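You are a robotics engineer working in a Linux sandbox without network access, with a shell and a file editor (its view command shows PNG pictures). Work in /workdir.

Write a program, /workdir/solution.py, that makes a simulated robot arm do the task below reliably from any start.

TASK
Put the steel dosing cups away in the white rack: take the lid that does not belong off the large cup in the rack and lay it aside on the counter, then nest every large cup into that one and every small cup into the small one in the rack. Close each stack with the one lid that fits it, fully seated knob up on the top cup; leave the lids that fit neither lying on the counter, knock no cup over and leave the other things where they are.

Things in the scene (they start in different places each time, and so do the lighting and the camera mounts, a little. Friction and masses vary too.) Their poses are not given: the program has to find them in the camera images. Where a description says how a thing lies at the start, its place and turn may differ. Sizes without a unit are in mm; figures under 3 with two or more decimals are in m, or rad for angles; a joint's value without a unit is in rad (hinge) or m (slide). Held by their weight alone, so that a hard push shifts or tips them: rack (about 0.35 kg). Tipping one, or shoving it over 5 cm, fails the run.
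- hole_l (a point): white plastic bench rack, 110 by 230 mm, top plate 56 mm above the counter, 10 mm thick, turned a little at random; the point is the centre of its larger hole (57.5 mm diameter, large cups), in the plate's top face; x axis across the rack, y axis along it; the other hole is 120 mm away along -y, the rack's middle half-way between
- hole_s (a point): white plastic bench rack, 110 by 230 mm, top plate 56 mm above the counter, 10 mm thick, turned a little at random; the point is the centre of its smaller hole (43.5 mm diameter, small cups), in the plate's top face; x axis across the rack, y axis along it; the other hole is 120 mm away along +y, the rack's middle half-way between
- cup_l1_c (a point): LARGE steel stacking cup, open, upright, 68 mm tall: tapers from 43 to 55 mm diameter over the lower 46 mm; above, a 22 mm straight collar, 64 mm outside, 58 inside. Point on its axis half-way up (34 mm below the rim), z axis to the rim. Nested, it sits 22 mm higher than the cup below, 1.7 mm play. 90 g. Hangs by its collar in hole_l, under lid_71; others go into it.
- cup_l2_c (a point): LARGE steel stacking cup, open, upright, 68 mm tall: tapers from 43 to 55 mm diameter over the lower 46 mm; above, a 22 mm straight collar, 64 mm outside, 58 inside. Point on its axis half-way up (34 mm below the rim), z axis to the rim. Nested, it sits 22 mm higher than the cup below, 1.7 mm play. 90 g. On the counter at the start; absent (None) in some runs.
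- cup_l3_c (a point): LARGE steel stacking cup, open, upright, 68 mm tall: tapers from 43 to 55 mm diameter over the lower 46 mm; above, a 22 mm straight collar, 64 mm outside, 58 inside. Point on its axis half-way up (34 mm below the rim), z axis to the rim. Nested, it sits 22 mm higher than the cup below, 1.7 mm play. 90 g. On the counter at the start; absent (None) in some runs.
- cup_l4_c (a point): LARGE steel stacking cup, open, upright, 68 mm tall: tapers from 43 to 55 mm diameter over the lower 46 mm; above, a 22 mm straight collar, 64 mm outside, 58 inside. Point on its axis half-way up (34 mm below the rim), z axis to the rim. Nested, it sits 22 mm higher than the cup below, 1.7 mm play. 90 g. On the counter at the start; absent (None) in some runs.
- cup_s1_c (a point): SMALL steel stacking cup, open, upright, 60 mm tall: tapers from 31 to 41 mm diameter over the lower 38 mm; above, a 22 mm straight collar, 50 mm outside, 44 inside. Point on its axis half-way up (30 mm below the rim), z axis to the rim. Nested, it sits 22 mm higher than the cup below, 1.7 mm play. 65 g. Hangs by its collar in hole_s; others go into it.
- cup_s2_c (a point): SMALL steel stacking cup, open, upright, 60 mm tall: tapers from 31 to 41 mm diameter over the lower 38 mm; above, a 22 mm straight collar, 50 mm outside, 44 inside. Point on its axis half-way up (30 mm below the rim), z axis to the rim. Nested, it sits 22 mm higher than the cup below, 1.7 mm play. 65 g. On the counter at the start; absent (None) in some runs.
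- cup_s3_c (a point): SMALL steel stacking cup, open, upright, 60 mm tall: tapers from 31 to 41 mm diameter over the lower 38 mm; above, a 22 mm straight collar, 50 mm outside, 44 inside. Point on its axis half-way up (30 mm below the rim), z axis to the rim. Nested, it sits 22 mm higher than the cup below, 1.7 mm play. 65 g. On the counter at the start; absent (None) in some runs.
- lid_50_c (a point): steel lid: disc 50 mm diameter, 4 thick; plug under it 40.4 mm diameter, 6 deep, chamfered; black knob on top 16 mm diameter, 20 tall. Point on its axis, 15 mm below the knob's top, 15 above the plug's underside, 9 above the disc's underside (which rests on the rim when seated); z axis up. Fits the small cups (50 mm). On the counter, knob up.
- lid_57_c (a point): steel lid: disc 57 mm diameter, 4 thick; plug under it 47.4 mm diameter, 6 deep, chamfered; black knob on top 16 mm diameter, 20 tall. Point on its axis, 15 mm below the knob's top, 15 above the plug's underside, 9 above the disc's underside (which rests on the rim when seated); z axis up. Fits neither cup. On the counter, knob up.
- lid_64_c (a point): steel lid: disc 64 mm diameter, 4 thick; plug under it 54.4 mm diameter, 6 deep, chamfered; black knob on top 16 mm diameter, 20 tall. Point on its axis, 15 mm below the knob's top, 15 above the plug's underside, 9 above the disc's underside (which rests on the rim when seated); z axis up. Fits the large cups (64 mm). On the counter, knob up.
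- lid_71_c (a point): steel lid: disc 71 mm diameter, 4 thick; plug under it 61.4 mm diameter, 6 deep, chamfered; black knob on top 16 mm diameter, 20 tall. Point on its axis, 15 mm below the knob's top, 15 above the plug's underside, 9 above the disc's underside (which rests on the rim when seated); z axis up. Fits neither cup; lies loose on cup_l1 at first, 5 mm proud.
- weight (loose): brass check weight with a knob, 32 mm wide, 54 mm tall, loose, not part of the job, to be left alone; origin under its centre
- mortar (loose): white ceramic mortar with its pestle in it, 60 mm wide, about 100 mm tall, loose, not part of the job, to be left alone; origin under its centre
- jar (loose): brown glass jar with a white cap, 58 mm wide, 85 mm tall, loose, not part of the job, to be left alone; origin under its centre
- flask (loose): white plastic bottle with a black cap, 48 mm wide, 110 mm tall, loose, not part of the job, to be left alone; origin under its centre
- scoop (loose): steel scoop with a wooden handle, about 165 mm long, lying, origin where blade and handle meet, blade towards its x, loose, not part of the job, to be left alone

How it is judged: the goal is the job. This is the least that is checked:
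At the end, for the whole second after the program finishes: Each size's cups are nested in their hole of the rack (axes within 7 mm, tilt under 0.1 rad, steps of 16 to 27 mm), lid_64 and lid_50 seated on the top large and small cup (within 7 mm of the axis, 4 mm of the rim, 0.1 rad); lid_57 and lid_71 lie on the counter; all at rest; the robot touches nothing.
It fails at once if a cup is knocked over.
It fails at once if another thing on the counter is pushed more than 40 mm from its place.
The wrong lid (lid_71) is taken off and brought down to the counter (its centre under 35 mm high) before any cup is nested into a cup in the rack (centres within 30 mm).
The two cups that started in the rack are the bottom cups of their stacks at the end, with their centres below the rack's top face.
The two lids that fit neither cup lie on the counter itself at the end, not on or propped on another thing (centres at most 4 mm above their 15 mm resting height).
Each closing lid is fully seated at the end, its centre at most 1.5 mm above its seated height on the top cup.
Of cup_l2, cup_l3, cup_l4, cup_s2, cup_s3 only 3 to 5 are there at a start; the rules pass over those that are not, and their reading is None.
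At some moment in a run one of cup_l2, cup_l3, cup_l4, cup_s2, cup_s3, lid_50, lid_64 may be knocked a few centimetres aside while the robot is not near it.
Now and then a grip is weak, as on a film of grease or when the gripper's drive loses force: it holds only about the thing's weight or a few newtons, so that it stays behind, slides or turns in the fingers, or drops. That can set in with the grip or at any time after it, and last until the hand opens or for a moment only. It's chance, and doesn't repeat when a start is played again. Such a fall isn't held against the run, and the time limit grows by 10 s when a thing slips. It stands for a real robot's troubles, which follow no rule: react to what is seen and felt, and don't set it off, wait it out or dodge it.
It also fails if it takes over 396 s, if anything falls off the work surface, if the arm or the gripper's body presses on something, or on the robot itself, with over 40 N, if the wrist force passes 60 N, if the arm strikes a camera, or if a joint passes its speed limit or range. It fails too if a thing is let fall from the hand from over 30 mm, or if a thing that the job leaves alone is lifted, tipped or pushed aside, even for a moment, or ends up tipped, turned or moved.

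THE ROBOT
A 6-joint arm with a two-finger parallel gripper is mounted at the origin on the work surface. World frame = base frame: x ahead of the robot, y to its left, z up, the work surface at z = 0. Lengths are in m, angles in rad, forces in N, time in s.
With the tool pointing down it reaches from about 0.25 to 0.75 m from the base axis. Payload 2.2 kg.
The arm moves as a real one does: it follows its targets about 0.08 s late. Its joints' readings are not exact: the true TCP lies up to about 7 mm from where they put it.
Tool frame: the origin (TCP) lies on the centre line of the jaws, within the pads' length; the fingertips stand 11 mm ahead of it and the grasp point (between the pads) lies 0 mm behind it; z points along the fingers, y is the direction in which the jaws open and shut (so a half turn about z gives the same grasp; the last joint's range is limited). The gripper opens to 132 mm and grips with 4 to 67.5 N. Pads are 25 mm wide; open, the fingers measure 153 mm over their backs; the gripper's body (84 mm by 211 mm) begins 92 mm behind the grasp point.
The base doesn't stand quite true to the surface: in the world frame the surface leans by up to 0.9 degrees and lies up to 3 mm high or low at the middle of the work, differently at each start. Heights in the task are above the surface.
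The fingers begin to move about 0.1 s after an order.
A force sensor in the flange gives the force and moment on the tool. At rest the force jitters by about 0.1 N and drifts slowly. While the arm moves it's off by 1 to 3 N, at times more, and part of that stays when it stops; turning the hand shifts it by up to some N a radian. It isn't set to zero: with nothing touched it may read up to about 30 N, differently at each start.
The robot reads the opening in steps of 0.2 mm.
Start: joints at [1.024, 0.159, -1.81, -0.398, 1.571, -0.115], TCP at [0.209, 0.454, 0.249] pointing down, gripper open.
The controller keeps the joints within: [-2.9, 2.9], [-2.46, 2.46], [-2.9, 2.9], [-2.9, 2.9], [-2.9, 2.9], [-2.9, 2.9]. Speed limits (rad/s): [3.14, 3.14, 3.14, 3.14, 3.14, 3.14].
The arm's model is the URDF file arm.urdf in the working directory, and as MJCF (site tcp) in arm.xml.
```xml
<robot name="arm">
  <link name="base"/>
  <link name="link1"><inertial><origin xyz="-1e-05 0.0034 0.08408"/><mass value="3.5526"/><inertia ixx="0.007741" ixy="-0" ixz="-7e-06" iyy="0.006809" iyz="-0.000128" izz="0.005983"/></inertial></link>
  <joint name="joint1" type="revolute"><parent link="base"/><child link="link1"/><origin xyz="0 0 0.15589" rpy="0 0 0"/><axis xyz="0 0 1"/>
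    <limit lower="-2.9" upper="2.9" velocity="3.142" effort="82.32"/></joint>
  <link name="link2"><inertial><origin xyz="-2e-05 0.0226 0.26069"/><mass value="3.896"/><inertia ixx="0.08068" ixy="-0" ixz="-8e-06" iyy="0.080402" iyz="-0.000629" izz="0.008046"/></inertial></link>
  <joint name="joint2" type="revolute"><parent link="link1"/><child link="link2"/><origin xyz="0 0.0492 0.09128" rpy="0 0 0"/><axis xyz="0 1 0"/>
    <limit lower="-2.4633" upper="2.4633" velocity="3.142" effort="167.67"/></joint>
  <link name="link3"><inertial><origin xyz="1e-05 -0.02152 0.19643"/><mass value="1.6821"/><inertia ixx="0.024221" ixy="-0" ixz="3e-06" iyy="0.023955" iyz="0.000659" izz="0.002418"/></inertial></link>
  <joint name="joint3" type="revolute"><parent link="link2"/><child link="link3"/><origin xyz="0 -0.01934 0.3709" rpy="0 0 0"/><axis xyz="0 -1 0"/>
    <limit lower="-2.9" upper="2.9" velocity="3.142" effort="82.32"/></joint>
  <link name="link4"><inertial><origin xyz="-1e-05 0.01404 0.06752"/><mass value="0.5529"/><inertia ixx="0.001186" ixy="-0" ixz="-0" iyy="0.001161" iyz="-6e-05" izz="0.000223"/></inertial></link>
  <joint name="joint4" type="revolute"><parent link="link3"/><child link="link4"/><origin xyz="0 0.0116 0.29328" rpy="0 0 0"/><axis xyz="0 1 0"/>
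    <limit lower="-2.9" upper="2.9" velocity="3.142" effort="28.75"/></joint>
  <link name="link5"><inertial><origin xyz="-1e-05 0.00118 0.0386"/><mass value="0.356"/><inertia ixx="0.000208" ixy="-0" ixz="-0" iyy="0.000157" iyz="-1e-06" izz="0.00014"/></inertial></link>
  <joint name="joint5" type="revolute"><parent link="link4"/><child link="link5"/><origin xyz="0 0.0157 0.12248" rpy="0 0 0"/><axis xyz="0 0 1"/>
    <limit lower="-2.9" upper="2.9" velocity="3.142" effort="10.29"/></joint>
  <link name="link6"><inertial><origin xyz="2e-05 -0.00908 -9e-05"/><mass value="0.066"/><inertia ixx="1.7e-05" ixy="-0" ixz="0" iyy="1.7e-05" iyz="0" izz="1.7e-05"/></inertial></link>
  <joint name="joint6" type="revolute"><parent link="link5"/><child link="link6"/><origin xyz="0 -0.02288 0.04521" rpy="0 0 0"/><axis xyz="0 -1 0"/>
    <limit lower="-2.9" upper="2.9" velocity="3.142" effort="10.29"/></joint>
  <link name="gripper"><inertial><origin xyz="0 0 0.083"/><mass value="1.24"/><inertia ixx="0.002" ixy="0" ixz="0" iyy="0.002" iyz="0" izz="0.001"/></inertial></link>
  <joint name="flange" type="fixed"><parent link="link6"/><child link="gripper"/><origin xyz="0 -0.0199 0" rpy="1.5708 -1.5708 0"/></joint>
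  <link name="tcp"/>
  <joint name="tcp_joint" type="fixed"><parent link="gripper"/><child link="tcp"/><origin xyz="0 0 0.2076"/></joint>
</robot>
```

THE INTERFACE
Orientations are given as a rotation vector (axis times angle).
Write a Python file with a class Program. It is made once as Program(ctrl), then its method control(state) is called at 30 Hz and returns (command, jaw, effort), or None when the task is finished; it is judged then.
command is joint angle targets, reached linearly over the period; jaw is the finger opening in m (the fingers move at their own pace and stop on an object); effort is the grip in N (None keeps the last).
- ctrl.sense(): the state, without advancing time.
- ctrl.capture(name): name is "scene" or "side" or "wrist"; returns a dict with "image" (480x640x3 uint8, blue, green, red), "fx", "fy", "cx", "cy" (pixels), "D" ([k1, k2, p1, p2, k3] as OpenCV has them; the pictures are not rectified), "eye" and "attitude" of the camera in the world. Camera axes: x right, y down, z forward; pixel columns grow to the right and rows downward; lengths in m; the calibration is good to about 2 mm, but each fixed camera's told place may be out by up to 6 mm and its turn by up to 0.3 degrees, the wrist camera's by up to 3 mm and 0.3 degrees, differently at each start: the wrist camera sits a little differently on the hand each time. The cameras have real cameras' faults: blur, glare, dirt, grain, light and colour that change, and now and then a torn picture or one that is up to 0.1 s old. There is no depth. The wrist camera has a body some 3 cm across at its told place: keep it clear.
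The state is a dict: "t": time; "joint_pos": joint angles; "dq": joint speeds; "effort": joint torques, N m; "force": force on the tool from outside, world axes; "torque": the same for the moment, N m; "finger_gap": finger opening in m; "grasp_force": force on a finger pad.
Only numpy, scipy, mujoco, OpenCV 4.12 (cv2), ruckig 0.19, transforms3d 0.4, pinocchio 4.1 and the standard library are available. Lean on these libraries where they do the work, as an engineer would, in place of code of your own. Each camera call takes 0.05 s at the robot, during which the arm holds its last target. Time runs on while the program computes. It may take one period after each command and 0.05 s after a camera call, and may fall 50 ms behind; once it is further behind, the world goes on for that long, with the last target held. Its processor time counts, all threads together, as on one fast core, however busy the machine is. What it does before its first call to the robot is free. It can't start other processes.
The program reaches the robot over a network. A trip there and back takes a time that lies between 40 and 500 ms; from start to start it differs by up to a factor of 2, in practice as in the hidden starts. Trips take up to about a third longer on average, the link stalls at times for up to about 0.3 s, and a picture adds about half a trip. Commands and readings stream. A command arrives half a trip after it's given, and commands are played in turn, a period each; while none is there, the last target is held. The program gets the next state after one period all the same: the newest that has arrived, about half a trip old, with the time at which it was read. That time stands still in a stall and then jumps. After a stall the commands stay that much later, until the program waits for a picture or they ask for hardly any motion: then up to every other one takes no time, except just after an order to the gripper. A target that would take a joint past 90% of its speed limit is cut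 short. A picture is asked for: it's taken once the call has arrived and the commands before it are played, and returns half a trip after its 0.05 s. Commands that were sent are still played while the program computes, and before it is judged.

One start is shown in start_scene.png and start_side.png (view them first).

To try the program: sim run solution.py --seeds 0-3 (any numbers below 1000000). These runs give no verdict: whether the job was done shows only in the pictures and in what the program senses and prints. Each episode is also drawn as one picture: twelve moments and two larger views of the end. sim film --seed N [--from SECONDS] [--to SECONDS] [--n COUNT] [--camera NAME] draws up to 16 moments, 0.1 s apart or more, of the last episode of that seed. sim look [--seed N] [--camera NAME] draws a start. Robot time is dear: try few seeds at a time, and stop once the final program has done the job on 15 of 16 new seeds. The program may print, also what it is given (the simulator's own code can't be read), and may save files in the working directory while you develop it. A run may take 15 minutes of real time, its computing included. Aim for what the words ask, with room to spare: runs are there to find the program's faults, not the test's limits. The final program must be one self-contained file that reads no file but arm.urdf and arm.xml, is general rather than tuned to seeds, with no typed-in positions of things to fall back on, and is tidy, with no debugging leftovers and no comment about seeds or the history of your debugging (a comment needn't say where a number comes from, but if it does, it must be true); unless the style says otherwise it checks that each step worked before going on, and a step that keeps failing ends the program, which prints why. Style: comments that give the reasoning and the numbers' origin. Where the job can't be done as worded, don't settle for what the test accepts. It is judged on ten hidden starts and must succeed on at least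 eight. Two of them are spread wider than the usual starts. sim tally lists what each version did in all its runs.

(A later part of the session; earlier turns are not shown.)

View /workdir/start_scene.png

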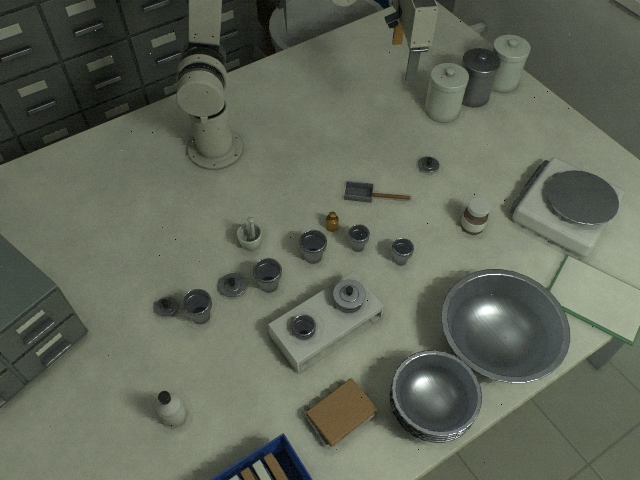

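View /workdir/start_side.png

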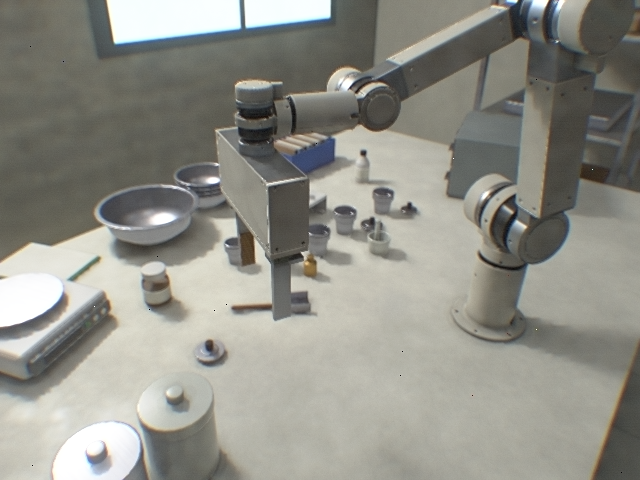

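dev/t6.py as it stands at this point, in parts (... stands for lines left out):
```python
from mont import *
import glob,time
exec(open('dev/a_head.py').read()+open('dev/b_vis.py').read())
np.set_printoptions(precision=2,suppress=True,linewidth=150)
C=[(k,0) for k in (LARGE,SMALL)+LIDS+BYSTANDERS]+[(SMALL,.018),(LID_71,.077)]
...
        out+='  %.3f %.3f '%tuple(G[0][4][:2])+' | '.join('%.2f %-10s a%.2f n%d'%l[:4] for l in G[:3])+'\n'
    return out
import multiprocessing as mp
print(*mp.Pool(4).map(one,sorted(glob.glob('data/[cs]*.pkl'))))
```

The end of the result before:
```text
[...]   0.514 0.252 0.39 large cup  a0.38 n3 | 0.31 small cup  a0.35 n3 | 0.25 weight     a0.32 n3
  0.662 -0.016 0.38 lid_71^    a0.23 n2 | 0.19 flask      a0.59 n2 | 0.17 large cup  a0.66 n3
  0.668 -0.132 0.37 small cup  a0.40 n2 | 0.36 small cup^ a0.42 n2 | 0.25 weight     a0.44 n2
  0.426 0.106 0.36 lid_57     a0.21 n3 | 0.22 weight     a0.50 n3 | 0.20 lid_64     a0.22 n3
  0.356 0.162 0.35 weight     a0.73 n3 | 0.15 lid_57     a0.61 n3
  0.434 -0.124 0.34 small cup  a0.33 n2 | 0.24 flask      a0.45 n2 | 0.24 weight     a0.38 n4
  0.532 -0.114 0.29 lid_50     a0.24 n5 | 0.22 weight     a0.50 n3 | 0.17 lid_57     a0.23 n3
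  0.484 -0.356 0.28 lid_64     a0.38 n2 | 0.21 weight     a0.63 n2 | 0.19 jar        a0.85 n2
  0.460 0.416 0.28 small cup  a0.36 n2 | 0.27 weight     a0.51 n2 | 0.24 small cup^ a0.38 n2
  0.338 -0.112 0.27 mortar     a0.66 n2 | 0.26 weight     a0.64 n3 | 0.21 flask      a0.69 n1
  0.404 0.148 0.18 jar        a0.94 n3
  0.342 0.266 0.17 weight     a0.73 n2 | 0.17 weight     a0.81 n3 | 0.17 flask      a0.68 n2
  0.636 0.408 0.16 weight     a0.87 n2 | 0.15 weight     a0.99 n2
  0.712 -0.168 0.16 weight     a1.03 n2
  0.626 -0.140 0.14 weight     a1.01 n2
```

```bash
cd /workdir; python3 - <<'E'
a=open('dev/a_head.py').read()
a=a.replace("(0.5, 1.2))","(0.3, 1.2))").replace("(0.3, 1.3))","(0.0, 0.72))").replace("BYSTANDERS = (","BYSTANDERS = MORTAR, WEIGHT, JAR, FLASK = (").replace("limits of that part's grey level, relative to the surroundings","limits of that part's shade, relative to the surroundings")
open('dev/a_head.py','w').write(a)
b=open('dev/b_vis.py').read()
i=b.index('    def shade');j=b.index('    def shows')
b=b[:i]+'''    def shade(self, kind, centre):
        """Grey level of a thing's middle, relative to the brighter parts around it.

        Brass can be of any brightness, so for the weight it is the ratio of blue to red.
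        """
        def level(points):
            if kind is not WEIGHT:
                return self.sample(self.grey, self.project(points))
            colour = self.sample(self.colour, self.project(points)) + 3
            return np.sqrt(colour[..., 0] / colour[..., 2])

        radius, height = kind.core
        middle = centre + (height - kind.face) * UP
        core = middle + radius * np.array([0.3, 0.7, 1.0])[:, None, None] * spokes(16)
        around = centre + (kind.radius + 0.012) * spokes(32)[None]
        return level(core).mean() / (np.percentile(level(around), 70) + 0.01)

'''+b[j:]
b=b.replace("# Half a view of doubt is added, so that a lone sighting counts for less.","# A lone sighting says nothing about height, so it counts for about half.")
open('dev/b_vis.py','w').write(b)
E
cat > dev/c_map.py <<'E'
def sightings(views, kind, base):
    """Places where a thing of this kind may stand at height base, as (match, Thing) pairs."""
    z = base + kind.face
    scores = ring_map(views, kind, z)
    found = []
    # In recorded surveys true things matched by about 0.25 to 0.5.
    for cell in np.argwhere((scores == ndimage.maximum_filter(scores, 15)) & (scores > 0.19)):
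        centre = np.append(MAP_ORIGIN + cell * MAP_CELL, z)
        shades = [view.shade(kind, centre) for view in views if view.shows(kind, centre) > 0.7]
        if shades and kind.shade[0] < np.median(shades) < kind.shade[1]:
            found.append((scores[tuple(cell)], Thing(kind, centre)))
    return found


# ---------------------------------------------------------------------------- the map

@dataclass(eq=False)
class Thing:
    kind: Kind
    centre: np.ndarray        # of its rings
    seen: float = -np.inf     # when it was last seen there


@dataclass(eq=False)
class Stack:
    cup: Kind
    lid: Kind
    rim: np.ndarray           # centre of the top cup's rim
    cups: int = 1
    cover: Thing = None       # the lid that lies on it, if any
    closed: bool = False      # that lid is the right one, and seated


KNOCK_REACH = 0.06  # allowance for "a few centimetres aside"
FRESH = 15.0        # for this long after a sighting a thing is taken not to have been knocked
HEADROOM = 0.022    # a load can sink 15 mm in the fingers before it leaves them
PLAN_CELL = 0.01


def hand_parts(gap):
    """Fingers, body and camera as boxes in the tool frame: (middle, half sizes, height of underside)."""
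    return (((0, 0), (FINGER_HALF_WIDTH, gap / 2 + FINGER_THICKNESS), -TIP),
            ((0, 0), BODY_HALF, BODY_BACK - 0.008),  # the fingers' slides show below the body
            (MOUNT_PLACE[:2], (0.02, 0.02), -MOUNT_PLACE[2] - 0.02))


def box_gaps(poses, middle, half, posts):
    """Level distance from a box on the hand to each post, for each pose (x, y, z, yaw)."""
    dx, dy = (posts[None, :, i] - poses[:, i, None] for i in (0, 1))
    c, s = np.cos(poses[:, 3:]), np.sin(poses[:, 3:])
    along = np.maximum(abs(c * dx + s * dy - middle[0]) - half[0], 0)
    across = np.maximum(abs(s * dx - c * dy - middle[1]) - half[1], 0)
    return np.hypot(along, across) - posts[:, 2]


def point_gaps(points, posts):
    return np.hypot(*(posts[None, :, i] - points[:, i, None] for i in (0, 1))) - posts[:, 2]


class Counter:
    """What is known to stand on the counter, and the ways between it."""

    def __init__(self):
        self.things = []
        self.stacks = []
        self.clutter = np.zeros((0, 4))
        self.soundings = []
        self.plane = np.zeros(3)

    def level(self, points):
        """Height of the counter below points, as the arm's readings would give it."""
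        points = np.asarray(points)
        return self.plane[0] + self.plane[1] * (points[..., 0] - 0.5) + self.plane[2] * points[..., 1]

    def add_sounding(self, point):
        """Refit the counter's plane, given one more point on it from a close look.

        Such a point is good to about 1.2 mm; the plane itself is expected within 6 mm and
        0.015 rad of the ideal (the base's lean plus the readings' error).
        """
        self.soundings.append(point)
        x, y, z = np.transpose(self.soundings)
        terms = np.column_stack([np.ones_like(x), x - 0.5, y])
        prior = np.diag((0.0012 / np.array([0.006, 0.015, 0.015])) ** 2)
        self.plane = np.linalg.solve(terms.T @ terms + prior, terms.T @ z)

    def loose(self, *kinds):
        return [thing for thing in self.things if thing.kind in kinds]

    def rack_pose(self):
        large, small = (stack.rim for stack in self.stacks)
        return np.append((large + small) / 2, bearing(large - small) - np.pi / 2)

    def rack_points(self, xs, ys):
        pose = self.rack_pose()
        return pose[:2] + lattice(xs, ys) @ tool_down(pose[3])[:2, :2].T

    def rack_gap(self, point):
        return box_gaps(self.rack_pose()[None], (0, 0), RACK_HALF, np.array([[*point[:2], 0]]))[0, 0]

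    def find_rack(self, views):
        """The white rack hardly shows; its wrong lid and its small cup, a hole apart, do."""
        lids = sightings(views, LID_71, FIRST_RIM - 0.001)  # 5 mm proud, less its 6 mm plug
        cups = sightings(views, SMALL, FIRST_RIM - SMALL.height)
        pairs = [(a + b, lid, cup) for a, lid in lids for b, cup in cups
                 if abs(apart(lid.centre, cup.centre) - HOLE_SPACING) < 0.010
                 and lid.centre[1] - cup.centre[1] > 0.7 * HOLE_SPACING]  # it's turned only a little
        if pairs:
            _, lid, cup = max(pairs, key=lambda pair: pair[0])
            self.stacks = [Stack(LARGE, LID_64, np.append(lid.centre[:2], FIRST_RIM), cover=lid),
                           Stack(SMALL, LID_50, cup.centre)]

    def take_stock(self, views, near=None):
        """Renew the list of loose things: all of it, or the cups and lids near one point."""
        def renewed(thing):
            return near is None or (thing.kind not in BYSTANDERS and apart(thing.centre, near) < 0.11)

        self.things = [thing for thing in self.things if not renewed(thing)]
        kinds = (LARGE, SMALL) + LIDS + (BYSTANDERS if near is None else ())
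        covers = [stack.cover.kind for stack in self.stacks if stack.cover]
        found = [pair for kind in kinds if kind not in covers for pair in sightings(views, kind, 0.0)]
        # The best match takes its place. Cups need a better one, as their number isn't known.
        for match, thing in sorted(found, key=lambda pair: -pair[0]):
            wanted = match > 0.26 if thing.kind.family == "cup" else not self.loose(thing.kind)
            room = all(apart(thing.centre, other.centre) > thing.kind.radius + other.kind.radius - 0.010
                       for other in self.things)
            if wanted and room and renewed(thing) and self.rack_gap(thing.centre) > 0.010:
                self.things.append(thing)
        if near is None:
            self.map_clutter(views)

    def map_clutter(self, views):
        """Note where most views show sharp edges that belong to none of the known things."""
        cell = PLAN_CELL
        shape = np.round(MAP_SIZE / cell).astype(int)
        outlines = [(thing.centre[:2] + (thing.kind.radius + 0.012) * spokes(16)[:, :2], thing.kind.height)
                    for thing in self.things]
        outlines += [(stack.rim[:2] + 0.045 * spokes(16)[:, :2], stack.rim[2] + 0.03) for stack in self.stacks]
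        outlines.append((self.rack_points(*((-h - 0.012, h + 0.012) for h in RACK_HALF)), RACK_TOP))
        votes, voters, covered = np.zeros((3, *shape))
        for view in views:
            clear = view.clear.copy()
            for outline, height in outlines:
                view.hide(clear, np.array([(*point, z) for point in outline for z in (0, height)]))
            smooth = cv2.GaussianBlur(view.grey, (0, 0), 1.0)
            sharp = abs(smooth - cv2.GaussianBlur(view.grey, (0, 0), 2.0)) > 0.03
            sharp = cv2.dilate(sharp * clear, disc(8))
            voting, voted, shown = (view.from_above(image, MAP_ORIGIN, shape, cell, 0.01) > 0.5
                                    for image in (clear, sharp, view.clear))
            voters += voting
            votes += voting & voted
            covered += shown
        blobs, _ = ndimage.label(votes > 0.45 * voters, np.ones((3, 3)))
        # What runs out of the surveyed area is furniture, and taken to be tall. The rest is the
        # scoop and is low, unless one of the taller bystanders went unrecognised.
        outside = ndimage.binary_dilation(covered == 0, iterations=2, border_value=1)
        furniture = np.isin(blobs, blobs[outside])
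        low = max([0.035] + [kind.height for kind in BYSTANDERS if not self.loose(kind)])
        cells = np.argwhere(blobs)
        self.clutter = np.column_stack([MAP_ORIGIN + cells * cell, np.full(len(cells), cell / 2),
                                        np.where(furniture[blobs > 0], 0.16, low)])

    def posts(self, skip=None, now=None):
        """Everything but skip, as upright cylinders: rows of x, y, radius, top.

        Given the time, whatever may have been knocked aside unseen is made that much wider.
        """
        rows = [(*point, 0.004, RACK_TOP) for point in
                self.rack_points(*(np.linspace(-h, h, round(h / 0.005)) for h in RACK_HALF))]
        for thing in self.things:
            if thing is not skip:
                unsure = (now is not None and now - thing.seen > FRESH
                          and thing.kind in (LARGE, SMALL, LID_50, LID_64))
                rows.append((*thing.centre[:2], thing.kind.radius + unsure * KNOCK_REACH, thing.kind.height))
        rows = np.vstack([rows, self.clutter])
        rows[:, 3] += self.level(rows)
        for stack in self.stacks:
            covered = stack.cover not in (None, skip)
            rows = np.vstack([rows, (*stack.rim[:2], stack.cup.radius + 0.004, stack.rim[2] + covered * 0.03)])
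        return rows

    def grasp_yaw(self, thing, z, gap):
        """The turn of the hand that leaves most room around a grasp at height z, and that room."""
        turns = np.radians(np.arange(-95, 96, 5))
        poses = np.array([(*thing.centre[:2], z, bearing(thing.centre) + turn) for turn in turns])
        posts = self.posts(skip=thing)
        posts = posts[point_gaps(thing.centre[None], posts)[0] > -0.015]  # not what it lies on
        room = np.full(len(turns), 0.025)  # more than this is worth no further turning
        for middle, half, underside in hand_parts(gap):
            gaps = box_gaps(poses, middle, half, posts[posts[:, 3] > z + underside - 0.010])
            room = np.minimum(room, gaps.min(1, initial=1.0))
        best = np.argmax(room - 0.003 * abs(turns))
        return poses[best, 3], room[best]

    def free_spot(self, thing, now):
        """A place to lay thing down: well clear of everything, in easy reach, and not far."""
        spots = lattice(np.arange(0.25, 0.66, PLAN_CELL), np.arange(-0.36, 0.42, PLAN_CELL))
        reach = np.linalg.norm(spots, axis=1)
        spots = spots[(reach > 0.33) & (reach < 0.68)]
        room = point_gaps(spots, self.posts(thing, now)).min(1) - thing.kind.radius
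        distance = np.linalg.norm(spots - thing.centre[:2], axis=1)
        return spots[np.argmax(np.minimum(room, 0.035) - 0.03 * distance)]

    def way(self, start, goal, radius, posts):
        """A level way for a load that leads around things where it can, not over them.

        A load that slips then falls only a little, and onto the bare counter.
        """
        shape = np.round(MAP_SIZE / PLAN_CELL).astype(int)
        points = MAP_ORIGIN + lattice(*map(np.arange, shape)) * PLAN_CELL
        gaps = point_gaps(points, posts) - radius
        needed = np.where(gaps < 0.024, posts[:, 3], 0).max(1)
        toll = (1 + 60 * needed + 3 * np.exp(-np.maximum(gaps.min(1), -0.02) / 0.02)
                + 50 * (np.linalg.norm(points, axis=1) < 0.30))  # too near the arm's base
        index = np.arange(len(points)).reshape(shape)
        links = np.hstack([(index[a].ravel(), index[b].ravel()) for a, b in (
            (np.s_[1:], np.s_[:-1]), (np.s_[:, 1:], np.s_[:, :-1]),
            (np.s_[1:, 1:], np.s_[:-1, :-1]), (np.s_[1:, :-1], np.s_[:-1, 1:]))])
        costs = toll[links].mean(0) * np.linalg.norm(points[links[0]] - points[links[1]], axis=1)
        first, last = (np.linalg.norm(points - p[:2], axis=1).argmin() for p in (start, goal))
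        _, onward = dijkstra(sparse.csr_matrix((costs, links), shape=(index.size,) * 2),
                             directed=False, indices=last, return_predecessors=True)
        nodes = [first]
        while nodes[-1] != last:
            nodes.append(onward[nodes[-1]])
        line = np.vstack([[start[:2]] * 6, points[nodes[1:-1]], [goal[:2]] * 6])
        return ndimage.gaussian_filter1d(line, 1.2, axis=0, mode="nearest")

    def route(self, start, goal, gap, now, load=None, hang=0.0):
        """Poses from start to goal that keep the hand, and a load that hangs below it, clear."""
        posts = self.posts(load, now)
        line = self.way(start, goal, load.kind.radius, posts) if load else np.array([start[:2], goal[:2]])
        marks = np.append(0, np.cumsum(np.linalg.norm(np.diff(line, axis=0), axis=1) + 1e-9))
        along = np.linspace(0, marks[-1], int(marks[-1] / 0.004) + 10)
        poses = start + np.outer(along / marks[-1], goal - start)
        poses[:, :2] = np.column_stack([np.interp(along, marks, values) for values in line.T])
        # The start is known to be clear, so the side margin grows from little to 18 mm.
        margin = np.minimum(0.005 + 0.4 * along, 0.018)[:, None]
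        parts = [(box_gaps(poses, middle, half, posts), underside)
                 for middle, half, underside in hand_parts(gap)]
        if load:
            parts.append((point_gaps(poses, posts) - load.kind.radius, -hang))
            poses[:, 2] = self.level(poses) + hang + HEADROOM
        for gaps, underside in parts:
            tops = np.where(gaps < margin, posts[:, 3], -1).max(1)
            poses[:, 2] = np.maximum(poses[:, 2], tops + HEADROOM - underside)
        # Ramps of 3 in 1 lead up to each height that is needed.
        poses[:, 2] = (poses[:, 2] - 3 * abs(along[:, None] - along)).max(1)
        return np.vstack([poses, goal])


E
cat > dev/d_arm.py <<'E'
# ---------------------------------------------------------------------------- the arm

GRIP = 15.0        # holds a 0.9 N cup many times over, yet lets it slide before a push does harm
TURN_RATE = 1.2
JOINT_RATE = 1.8   # well under the limit of 3.14
TOUCH_SPEED = 0.005  # news of a touch takes about 0.4 s to stop the arm: 2 mm at this speed


class Arm:
    """Moves the hand, which always points down; a pose is (x, y, z, yaw)."""

    def __init__(self, ctrl):
        self.ctrl = ctrl
        self.model = mujoco.MjModel.from_xml_path("arm.xml")
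        self.data = mujoco.MjData(self.model)
        self.site = self.model.site("tcp").id
        self.state = ctrl.sense()
        self.joints = np.array(self.state["joint_pos"], float)
        place, axes = self.forward(self.joints)
        self.pose = np.append(place, bearing(axes[:, 0]))
        self.jaw = OPEN
        self.mount_shift = np.zeros(3)

    @property
    def now(self):
        return self.state["t"]

    @property
    def gap(self):
        return self.state["finger_gap"]

    def place(self):
        """Where the newest readings put the TCP."""
        return self.forward(self.state["joint_pos"])[0]

    def forward(self, joints):
        self.data.qpos[:] = joints
        mujoco.mj_kinematics(self.model, self.data)
        return self.data.site_xpos[self.site].copy(), self.data.site_xmat[self.site].reshape(3, 3).copy()

    def inverse(self, pose):
        joints, jacobian = self.joints.copy(), np.zeros((6, 6))
        for _ in range(30):
            place, axes = self.forward(joints)
            error = np.append(pose[:3] - place, Rotation.from_matrix(tool_down(pose[3]) @ axes.T).as_rotvec())
            if abs(error).max() < 1e-5 and (abs(joints) < self.model.jnt_range[:, 1] - 0.03).all():
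                return joints
            mujoco.mj_comPos(self.model, self.data)
            mujoco.mj_jacSite(self.model, self.data, jacobian[:3], jacobian[3:], self.site)
            joints += np.linalg.solve(jacobian.T @ jacobian + 1e-6 * np.eye(6), jacobian.T @ error)
        raise Failure(f"the pose {pose.round(3)} is out of reach")

    def follow(self, poses, speed, stop=None, easing=0.4):
        """Move through poses; returns True if stop() cut the move short."""
        poses = np.vstack([self.pose, poses])
        steps = np.diff(poses, axis=0)
        spans = np.maximum(np.linalg.norm(steps[:, :3], axis=1) / speed, abs(steps[:, 3]) / TURN_RATE)
        times = np.append(0, np.cumsum(spans + 1e-9))
        window = np.hanning(round(easing / PERIOD) + 2)[1:-1]
        ticks = np.arange(2 - len(window), np.ceil(times[-1] / PERIOD) + len(window)) * PERIOD
        eased = [np.convolve(np.interp(ticks, times, values), window / window.sum(), "valid")
                 for values in poses.T]
        for pose in np.transpose(eased):
            if stop and stop():
                return True
            joints = self.inverse(pose)
            periods = int(abs(joints - self.joints).max() / (JOINT_RATE * PERIOD)) + 1
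            self.pose = pose
            for self.joints in np.linspace(self.joints, joints, periods + 1)[1:]:
                yield
        return False

    def move_z(self, z, speed, stop=None, easing=0.3):
        return (yield from self.follow([(*self.pose[:2], z, self.pose[3])], speed, stop, easing))

    def wait_steady(self, value, tolerance, ready=lambda: True, limit=2.5):
        """Wait until ready() holds and value() has stayed within tolerance for 0.2 s.

        The time is that of the readings, so a stalled link doesn't pass for steadiness.
        """
        start = since = self.now
        anchor = value()
        while self.now - start < limit and self.now - since < 0.2:
            yield
            if not ready() or np.linalg.norm(value() - anchor) > tolerance:
                since, anchor = self.now, value()

    def settle(self, tolerance=0.0003):
        yield from self.wait_steady(self.place, tolerance,
                                    lambda: np.linalg.norm(self.place() - self.pose[:3]) < 0.002 + tolerance)

    def set_jaw(self, gap):
        self.jaw = gap
        yield from self.wait_steady(lambda: self.gap, 0.002, lambda: abs(self.gap - gap) < 0.003)

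    def close_jaw(self, width):
        """Grip a thing of this width. The last of the way is slow, so as not to strike it."""
        for self.jaw in np.arange(self.jaw, width - 0.004, -0.04 * PERIOD):
            yield
        self.jaw = 0.0
        yield from self.wait_steady(lambda: self.gap, 0.0005, lambda: self.gap < width + 0.004)

    def feel_down(self, z, speed, push):
        """Go down to z, from rest, unless something pushes back; returns the height of that, or None."""
        readings = []
        for _ in range(4):
            readings.append(self.state["force"][2])
            yield
        limit = np.mean(readings) + push  # the sensor has no zero of its own
        touches = []

        def touching():
            if self.state["force"][2] > limit:
                touches.append(self.place()[2])
            return bool(touches)

        yield from self.move_z(z, speed, touching)
        arrived = self.now
        while not touching() and self.now - arrived < 0.5:  # the readings are still on their way
            yield
        if touches:
            yield from self.move_z(touches[0], 0.05, easing=0.1)  # take back the overshoot
            return touches[0]
        return None

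    def picture(self):
        shot = self.ctrl.capture("wrist")
        self.state = self.ctrl.sense()
        return View(shot, self.gap, self.mount_shift)


E
cat > dev/e_task.py <<'E'
# ---------------------------------------------------------------------------- the job

TRAVEL_SPEED = 0.35
CARRY_SPEED = 0.13   # half the speed at which a small cup would topple if its foot were stopped
BITE = 0.015         # of the fingertips: leaves 7 mm of a collar and 5 mm of a knob free
SURVEY_HEIGHT = 0.29
# Reach and bearings (degrees) of the survey; the views overlap by about half.
SURVEY = ((0.33, (55, 22, -11, -44)), (0.49, (-42, -20, 2, 24, 46)), (0.65, (38, 19, 0, -19, -38)))
GOOD_MATCH = 0.28    # in recorded close looks the right kind matched by over 0.33, others by under 0.26
ATTEMPTS = 4


class Mishap(Exception):
    """A step went wrong in a way that a fresh look and another try may put right."""

    def __init__(self, why, where=None):
        super().__init__(why)
        self.where = where  # the part of the counter to look over again, if any


def grip_width(kind):
    return 2 * kind.radius if kind.family == "cup" else 0.016


def look_pose(point, z, yaw):
    """The pose that puts the camera straight above point, as far as the arm's reach allows."""
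    place = point[:2] - (tool_down(yaw) @ MOUNT_PLACE)[:2]
    reach = np.linalg.norm(place)
    return np.array([*place * np.clip(reach, 0.27, 0.79 - 0.35 * z) / reach, z, yaw])


class Program:
    def __init__(self, ctrl):
        self.arm = Arm(ctrl)
        self.counter = Counter()
        self.steps = self.run()

    def control(self, state):
        self.arm.state = state
        try:
            next(self.steps)
        except StopIteration:
            return None
        return self.arm.joints, float(self.arm.jaw), GRIP

    def say(self, text):
        print(f"{self.arm.now:5.1f} s: {text}")

    def run(self):
        try:
            yield from self.persist(self.first_survey)
            yield from self.persist(self.lay_wrong_lid_aside)
            # A cup that was missed could not go in once the lids are on, so look over
            # everything again, unless all five that there can be are in.
            while self.counter.loose(LARGE, SMALL):
                yield from self.persist(self.nest_a_cup)
                nested = sum(stack.cups - 1 for stack in self.counter.stacks)
                if nested < 5 and not self.counter.loose(LARGE, SMALL):
                    yield from self.survey()
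            for stack in self.counter.stacks:
                yield from self.persist(self.close_stack, stack)
            self.say("done")
        except Failure as failure:
            self.say(f"giving up: {failure}")
        yield from self.arm.settle()

    def persist(self, step, *args):
        for _ in range(ATTEMPTS):
            try:
                return (yield from step(*args))
            except Mishap as mishap:
                reason = str(mishap)
                self.say(reason)
                if mishap.where is not None:
                    yield from self.survey(near=mishap.where)
        raise Failure(f"{step.__name__} failed {ATTEMPTS} times, last because {reason}")

    # Looking

    def travel(self, pose):
        """Take the empty hand to pose, or to the lowest safe place above it."""
        arm = self.arm
        poses = [pose]
        if self.counter.stacks:
            poses = self.counter.route(arm.pose, pose, max(arm.jaw, arm.gap), arm.now)[:-1]
        yield from arm.follow(poses, TRAVEL_SPEED, easing=0.5)

    def glance(self, pose):
        yield from self.travel(pose)
        for _ in range(8):  # lets the arm come to rest, since a picture may be 0.1 s old
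            yield
        return self.arm.picture()

    def survey(self, near=None):
        """Look over the whole counter, or the part near a point, and renew the map."""
        arm, counter = self.arm, self.counter
        if near is None:
            poses = [np.array([reach * np.cos(a), reach * np.sin(a), SURVEY_HEIGHT, a])
                     for reach, bearings in SURVEY for a in np.radians(bearings)]
        else:
            offsets = np.array([(-0.03, -0.08, 0), (0.06, -0.08, 0), (0.06, 0.08, 0), (-0.03, 0.08, 0)])
            poses = [look_pose(near + offset, SURVEY_HEIGHT, bearing(near))
                     for offset in offsets @ tool_down(bearing(near)).T]
        arm.jaw = OPEN
        yield from arm.move_z(SURVEY_HEIGHT, TRAVEL_SPEED)
        views = []
        for pose in poses:
            views.append((yield from self.glance(pose)))
        if not counter.stacks:
            for view in views:
                view.set_mount(np.zeros(3))
            arm.mount_shift = find_mount_shift(views)
            for view in views:
                view.set_mount(arm.mount_shift)
            counter.find_rack(views)
            if not counter.stacks:
                raise Mishap("the rack was not found")
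        counter.take_stock(views, near)

    def first_survey(self):
        counter = self.counter
        yield from self.survey()
        self.say("found " + ", ".join(sorted(thing.kind.name for thing in counter.things)))
        if len(counter.loose(LARGE, SMALL)) < 3 or len(counter.loose(LID_50, LID_64)) < 2:
            raise Mishap("a cup or a lid is missing")

    def roll_call(self, view):
        """Note which cups and lids view shows in their places; returns those that are gone."""
        gone = []
        for thing in self.counter.loose(LARGE, SMALL, LID_50, LID_64):
            shown = view.shows(thing.kind, thing.centre)
            if shown > 0.6 and view.confirms(thing.kind, thing.centre):
                thing.seen = self.arm.now
            elif shown > 0.9:
                gone.append(thing)
        return gone

    def measure(self, guesses, reach=0.008):
        """Which of the (kind, centre) guesses is below the camera, and exactly where; or None.

        Two pictures in a row must agree, since one may be torn or old.
        """
        last = None
        yield from self.arm.settle()
        for _ in range(4):
            view = self.arm.picture()
            fits = [(kind, guess, *view.fit(kind, guess, reach)) for kind, guess in guesses]
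            # A wrong size fits only at a height that is out by over 20 mm.
            fits = [(match, Thing(kind, centre)) for kind, guess, centre, match in fits
                    if match > GOOD_MATCH and abs(centre[2] - guess[2]) < 0.015]
            if fits:
                best = max(fits, key=lambda pair: pair[0])[1]
                if last and last.kind is best.kind and apart(last.centre, best.centre) < 0.0008:
                    self.roll_call(view)
                    return Thing(best.kind, (last.centre + best.centre) / 2, self.arm.now)
                last = best
            yield
        return None

    def inspect(self, stack):
        """Look down on a stack and note its top: how many cups high, where, and any lid on it."""
        for shift in (0.0, 0.02):  # a second viewpoint gets past a glint or dirt on the lens
            yield from self.travel(look_pose(stack.rim + shift, stack.rim[2] + 0.075, bearing(stack.rim)))
            guesses = [(stack.cup, stack.rim), (stack.cup, stack.rim + COLLAR * UP)]
            guesses.append((stack.lid, stack.rim + (stack.lid.face - PLUG) * UP))
            if stack.cup is LARGE and stack.cups == 1:
                guesses.append((LID_71, stack.rim + LID_71.face * UP))
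            top = yield from self.measure(guesses)
            if top:
                break
        else:
            raise Mishap(f"the top of the {stack.cup.name}s can't be made out")
        if top.kind is stack.cup:
            stack.cups += round((top.centre[2] - stack.rim[2]) / COLLAR)
            height = FIRST_RIM + (stack.cups - 1) * COLLAR
            self.counter.add_sounding(top.centre - height * UP)
            stack.rim = np.append(top.centre[:2], self.counter.level(top.centre) + height)
            stack.cover = None
        else:
            stack.cover = top

    def in_hand(self, kind, expected):
        """Centre of a held thing's rings in the tool frame, or None if they aren't near expected."""
        yield from self.arm.settle(0.001)
        for _ in range(2):
            view = self.arm.picture()
            centre, match = view.fit(kind, view.from_tool(expected), 0.007, 0.012)
            if match > 0.2:
                return view.to_tool(centre)
            yield
        return None

    # Handling

    def check_surroundings(self, point):
        """Look over the things around point from high up, and find again any that has moved."""
        self.arm.jaw = OPEN
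        view = yield from self.glance(look_pose(point, SURVEY_HEIGHT, bearing(point)))
        gone = self.roll_call(view) and self.roll_call(self.arm.picture())
        if gone:
            raise Mishap(f"a {gone[0].kind.name} is no longer where it was", gone[0].centre)

    def pick(self, thing):
        """Grip thing and lift it just clear; returns the centre of its rings in the tool frame."""
        arm, counter, kind = self.arm, self.counter, thing.kind
        on_counter = thing in counter.things
        if on_counter:
            yield from self.check_surroundings(thing.centre)
        width = grip_width(kind)
        above_rings = kind.height - kind.face - BITE + TIP
        for spare in (0.020, 0.010):
            yaw, room = counter.grasp_yaw(thing, thing.centre[2] + above_rings, width + spare)
            if room > 0.008:
                break
        arm.jaw = width + spare
        yield from self.travel(look_pose(thing.centre, thing.centre[2] + 0.065, yaw))
        found = yield from self.measure([(kind, thing.centre)])
        if not found:
            raise Mishap(f"the {kind.name} doesn't show from close by", thing.centre)
        thing.centre = found.centre
        if on_counter:
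            counter.add_sounding(found.centre - kind.face * UP)
            thing.centre[2] = counter.level(found.centre) + kind.face

        z = thing.centre[2] + above_rings
        yield from arm.follow([(*thing.centre[:2], arm.pose[2], yaw)], 0.15)
        yield from arm.move_z(z + BITE + 0.008, 0.12)
        yield from arm.settle(0.001)
        if (yield from arm.feel_down(z, 0.025, 5.0)) is not None:
            yield from arm.move_z(z + 0.06, 0.1)
            raise Mishap(f"the fingers met something beside the {kind.name}", thing.centre)
        yield from arm.close_jaw(width)
        gripped = lifted = None
        if abs(arm.gap - width) < 0.003:
            gripped = yield from self.in_hand(kind, above_rings * UP)
        if gripped is not None:
            yield from arm.move_z(z + 0.010, 0.05)
            lifted = yield from self.in_hand(kind, gripped)
        if lifted is None or np.linalg.norm(lifted - gripped) > 0.004:
            yield from arm.feel_down(z, 2 * TOUCH_SPEED, 3.0)
            yield from self.release(width + spare)
            raise Mishap(f"the {kind.name} did not come up with the hand")
        return above_rings * UP, gripped

    def carry(self, thing, grip, target):
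        """Bring the held thing's underside above target; returns how far it then hangs below the TCP."""
        arm, kind = self.arm, thing.kind
        aimed, seen = grip
        hang = aimed[2] + kind.face
        goal = np.array([*target[:2], target[2] + hang + HEADROOM, bearing(target)])
        poses = self.counter.route(arm.pose, goal, arm.gap, arm.now, thing, hang)

        def lost():
            return arm.gap < grip_width(kind) - 0.005

        yield from arm.follow(poses, CARRY_SPEED, lost)
        held = None if lost() else (yield from self.in_hand(kind, seen))
        if lost():
            where = arm.place()
            yield from arm.move_z(SURVEY_HEIGHT, 0.2)
            raise Mishap(f"the {kind.name} slipped out of the hand", where)
        if held is None:
            raise Failure("turned in the hand")
        return hang + (held[2] - seen[2] if np.linalg.norm(held - seen) > 0.003 else 0)

    def release(self, gap):
        arm = self.arm
        yield from arm.settle(0.001)
        yield from arm.set_jaw(gap)
        yield from arm.move_z(arm.pose[2] + 0.045, 0.12)

    def lower(self, z, doubt):
        """Lower the load until it rests, which is expected at z; returns how much higher it did."""
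        arm = self.arm
        touch = yield from arm.feel_down(z + doubt, 0.04, 6.0)
        if touch is None:
            yield from arm.settle(0.001)
            touch = yield from arm.feel_down(z - doubt, TOUCH_SPEED, 3.0)
        return arm.pose[2] - z

    # The steps

    def lay_wrong_lid_aside(self):
        arm, counter = self.arm, self.counter
        stack = counter.stacks[0]
        lid = stack.cover
        yield from self.check_surroundings(lid.centre)
        grip = yield from self.pick(lid)
        spot = counter.free_spot(lid, arm.now)
        spot = np.append(spot, counter.level(spot))
        hang = yield from self.carry(lid, grip, spot)
        yield from self.lower(spot[2] + hang, 0.011)
        yield from self.release(0.036)
        stack.cover = None
        lid.centre = np.append(spot[:2], arm.pose[2] - 0.045 - hang + LID_71.face)
        counter.things.append(lid)
        yield from self.travel(look_pose(lid.centre, lid.centre[2] + 0.065, arm.pose[3]))
        found = yield from self.measure([(LID_71, lid.centre)])
        counter.add_sounding(found.centre - LID_71.face * UP)
        self.say("the wrong lid lies on the counter")

    def nest_a_cup(self):
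        counter = self.counter
        cup = min(counter.loose(LARGE, SMALL), key=lambda thing: counter.rack_gap(thing.centre))
        stack = counter.stacks[cup.kind is SMALL]
        if stack.cups == 1:
            yield from self.inspect(stack)
        before = stack.cups
        grip = yield from self.pick(cup)
        hang = yield from self.carry(cup, grip, stack.rim)
        yield from self.lower(stack.rim[2] + COLLAR - cup.kind.height + hang, 0.006)
        yield from self.release(grip_width(cup.kind) + 0.02)
        counter.things.remove(cup)
        stack.rim[2] += COLLAR
        stack.cups += 1
        yield from self.inspect(stack)
        self.say(f"{stack.cups} {cup.kind.name}s are stacked")

    def close_stack(self, stack):
        counter = self.counter
        lid = counter.loose(stack.lid)[0]
        yield from self.inspect(stack)
        grip = yield from self.pick(lid)
        hang = yield from self.carry(lid, grip, stack.rim)
        yield from self.lower(stack.rim[2] - PLUG + hang, 0.009)
        yield from self.release(0.036)
        counter.things.remove(lid)
        yield from self.inspect(stack)
        self.say(f"{stack.cover.centre - stack.rim}")
E
python3 - <<'E'
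b=open('dev/b_vis.py').read()
b=b.replace('''    def shows(''','''    def confirms(self, kind, centre):
        """Whether a thing of this kind is still within about 8 mm of centre, seen from any distance."""
        scores = ring_map([self], kind, centre[2], centre[:2] - 0.05, np.array([0.1, 0.1]))
        return scores[21:30, 21:30].max() > 0.11 and self.shade(kind, centre) < 0.85

    def shows(''').replace("def ring_map(views, kind, z):","def ring_map(views, kind, z, origin=MAP_ORIGIN, size=MAP_SIZE):").replace("np.round(MAP_SIZE / cell)","np.round(size / cell)").replace("- MAP_ORIGIN)","- origin)").replace("MAP_ORIGIN + low","origin + low")
open('dev/b_vis.py','w').write(b)
E
cat > dev/log.py <<'E'

# ---- development logging (not part of the solution)
import pickle,os,time as _time
np.set_printoptions(precision=1,suppress=True,linewidth=170)
LOG=dict(pics=[],rows=[],text=[]);_A=[None]
def note(*a): LOG['text'].append('%6.1f '%_A[0].now+' '.join(str(x) for x in a))
_vi=View.__init__
def _v(s,shot,gap,ms):
    _vi(s,shot,gap,ms);d=dict(shot);d.update(t=_A[0].now,gap=gap,ms=ms);LOG['pics'].append(d);s.n=len(LOG['pics'])-1
View.__init__=_v
_fit=View.fit
def _f(s,kind,guess,*a,**k):
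    r=_fit(s,kind,guess,*a,**k);note('   fit #%d'%s.n,kind.name,'d',(r[0]-guess)*1e3,'tool',s.to_tool(r[0])*1e3,'m %.2f'%r[1]);return r
View.fit=_f
_cf=View.confirms
def _c(s,kind,c):
    r=_cf(s,kind,c)
    if not r: note('   unconfirmed #%d'%s.n,kind.name,c*1e3,'shown %.2f'%s.shows(kind,c),'shade %.2f'%s.shade(kind,c))
    return r
View.confirms=_c
_fd=Arm.feel_down
def _d(s,z,speed,*a,**k):
    n=len(LOG['rows']);r=yield from _fd(s,z,speed,*a,**k);F=np.array(LOG['rows'][n:])[:,9:12];F=F-F[:4].mean(0)
    note('   down to %.1f v %.0f touch'%(z*1e3,speed*1e3),r and round(r*1e3,1),'Fmax',abs(F).max(0));return r
Arm.feel_down=_d
_gy=Counter.grasp_yaw
def _g(s,t,*a):
    r=_gy(s,t,*a);note(' grasp',t.kind.name,t.centre*1e3,'turn %.0f room %.0f'%(np.degrees(r[0]-bearing(t.centre)),r[1]*1e3));return r
Counter.grasp_yaw=_g
_ts=Counter.take_stock
def _t(s,*a):
    r=_ts(s,*a);note(' stock',[(t.kind.name,*(t.centre[:2]*1e3).astype(int).tolist()) for t in s.things],'mount',_A[0].mount_shift*1e3);LOG.setdefault('maps',[]).append(s.posts());return r
Counter.take_stock=_t
_P=Program
class Program(_P):
    def __init__(s,c): _P.__init__(s,c);_A[0]=s.arm;s.id='%05d'%(abs(s.arm.state['force'][0]*1e4)%1e5);print('log',s.id);s.k=0;s.np=0;s.nt=0;s.nr=0;s.f=open(f'runs/{s.id}.pkl','wb');s.g=open(f'runs/{s.id}.txt','w')
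    def say(s,t): _P.say(s,t);note('SAY',t,'plane',s.counter.plane*1e3)
    def control(s,st):
        r=None
        try: r=_P.control(s,st)
        finally:
            a=s.arm;LOG['rows'].append(np.r_[st['t'],a.pose,a.forward(st['joint_pos'])[0],st['finger_gap'],st['force'],st['grasp_force'],a.jaw,st['torque']]);s.k+=1
            if r is None or s.k%5==0:
                pickle.dump((LOG['pics'][s.np:],LOG['rows'][s.nr:],LOG.pop('maps',[])),s.f);s.f.flush();s.np=len(LOG['pics']);s.nr=len(LOG['rows'])
                s.g.write(''.join(t+'\n' for t in LOG['text']));LOG['text'].clear();s.g.flush()
        return r
E
cat > dev/mk.sh <<'E'
cd /workdir; cat dev/[a-e]_*.py > solution.py; cat solution.py dev/log.py > dev/logged.py
E
mkdir -p runs; sh dev/mk.sh
cat > dev/t7.py <<'E'
from mont import *
import glob,time
sys.path.insert(0,'.');from solution import *
def draw(P,V):
    im=np.nanmedian([np.where(v.from_above(v.clear,MAP_ORIGIN,(500,833),.0015,0)>.5,v.from_above(v.grey,MAP_ORIGIN,(500,833),.0015,0),np.nan) for v in V],0)
    im=cv2.cvtColor(np.clip(np.nan_to_num(im)*170,0,255).astype('uint8'),cv2.COLOR_GRAY2BGR)
    for x,y,r,h in P: cv2.circle(im,(int((y+.6)/.0015),int((x-.1)/.0015)),int(r/.0015),(0,255,0) if h<.045 else (255,0,0) if h<.12 else (0,0,255))
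    return im
def one(fn):
    D=pickle.load(open(fn,'rb'));S=D[0][2:16] if 'data/c' in fn else D[2:12]
    V=[View(c,.132,np.zeros(3)) for c in S];sh=find_mount_shift(V)
    for v in V:v.set_mount(sh)
    c=Counter();c.find_rack(V);c.take_stock(V);print([t.kind.name for t in c.things])
    im=draw(c.posts(),V)
    for t in c.loose(LARGE,SMALL,LID_50,LID_64):
        print(t.kind.name,[round(float(ring_map([v],t.kind,t.centre[2],t.centre[:2]-.05+d,np.array([.1,.1]))[21:30,21:30].max()),2) for d in (0,.02) for v in V if v.shows(t.kind,t.centre)>.9])
        p=c.route(np.r_[t.centre,0],np.r_[c.stacks[0].rim+.09*UP,0],.06,None,t,.064)
        for x,y,z,_ in p:cv2.circle(im,(int((y+.6)/.0015),int((x-.1)/.0015)),1,(0,255,255) if z<.09 else (255,0,255))
    x,y=c.free_spot(c.stacks[0].cover,0);cv2.circle(im,(int((y+.6)/.0015),int((x-.1)/.0015)),24,(255,255,255),2)
    return im
if __name__=='__main__':
    import multiprocessing as mp
    mont(mp.Pool(4).map(one,sorted(glob.glob('data/[cs]*.pkl'))[:6]),2)
E
python3 -W ignore dev/t7.py
```

View /workdir/m.png

```text
['jar', 'flask', 'lid_64', 'weight', 'small cup', 'large cup', 'lid_57', 'large cup', 'lid_50', 'mortar']
lid_64 [0.23, 0.18, 0.19, 0.2, 0.06, 0.03, 0.02, 0.04]
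small cup [0.2, 0.2, 0.18, 0.2, 0.21, 0.01, 0.03, 0.02, 0.08, 0.01]
large cup [0.2, 0.18, 0.2, 0.02, 0.03, 0.02]
large cup [0.15, 0.18, 0.03, 0.03]
lid_50 [0.1, 0.15, 0.15, 0.18, 0.13, 0.04, 0.02, 0.02, 0.02, 0.02]
['flask', 'small cup', 'jar', 'large cup', 'lid_64', 'lid_57', 'large cup', 'lid_50', 'mortar']
small cup [0.21, 0.26, 0.23, 0.02, 0.03, 0.04]
large cup [0.21, 0.23, 0.21, 0.06, 0.01, 0.05]
lid_64 [0.2, 0.27, 0.19, 0.19, 0.03, 0.06, 0.02, 0.02]
large cup [0.19, 0.2, 0.06, 0.01]
lid_50 [0.2, 0.15, 0.17, 0.16, 0.15, 0.02, 0.02, 0.03, 0.02, 0.02]
['lid_64', 'large cup', 'large cup', 'small cup', 'large cup', 'lid_50', 'lid_57', 'weight', 'mortar', 'flask']
lid_64 [0.23, 0.21, 0.19, 0.03, 0.02, 0.03]
large cup [0.23, 0.2, 0.0, 0.08]
large cup [0.19, 0.2, 0.06, 0.09]
small cup [0.19, 0.21, 0.2, 0.02, 0.01, 0.01]
large cup [0.2, 0.2, 0.22, 0.04, 0.06, 0.02]
lid_50 [0.19, 0.16, 0.18, 0.02, 0.02, 0.02]
['large cup', 'large cup', 'small cup', 'large cup', 'lid_64', 'small cup', 'weight', 'lid_57', 'mortar', 'lid_50']
large cup [0.22, 0.24, 0.01, 0.06]
large cup [0.22, 0.03]
small cup [0.23, 0.21, 0.01, 0.03]
large cup [0.24, 0.19, 0.02, 0.05]
lid_64 [0.18, 0.19, 0.2, 0.21, 0.06, 0.05, 0.05, 0.04]
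small cup [0.21, 0.2, 0.04, 0.01]
lid_50 [0.12, 0.17, 0.15, 0.03, 0.03, 0.03]
['flask', 'jar', 'small cup', 'large cup', 'small cup', 'lid_64', 'lid_57', 'mortar', 'lid_50', 'weight']
small cup [0.21, 0.24, 0.24, 0.01, 0.04, 0.02]
large cup [0.2, 0.2, 0.23, 0.05, 0.01, 0.02]
small cup [0.18, 0.2, 0.2, 0.23, 0.2, 0.01, 0.03, 0.06, 0.02, 0.01]
lid_64 [0.18, 0.18, 0.16, 0.05, 0.03, 0.04]
lid_50 [0.12, 0.09, 0.13, 0.12, 0.17, 0.02, 0.03, 0.0, 0.04, 0.02]
['weight', 'lid_64', 'small cup', 'small cup', 'lid_57', 'lid_50', 'flask']
lid_64 [0.21, 0.19, 0.2, 0.21, 0.05, 0.05, 0.04, 0.05]
small cup [0.2, 0.22, 0.0, 0.06]
small cup [0.22, 0.21, 0.18, 0.02, 0.04, 0.03]
lid_50 [0.16, 0.15, 0.17, 0.03, 0.03, 0.04]
```

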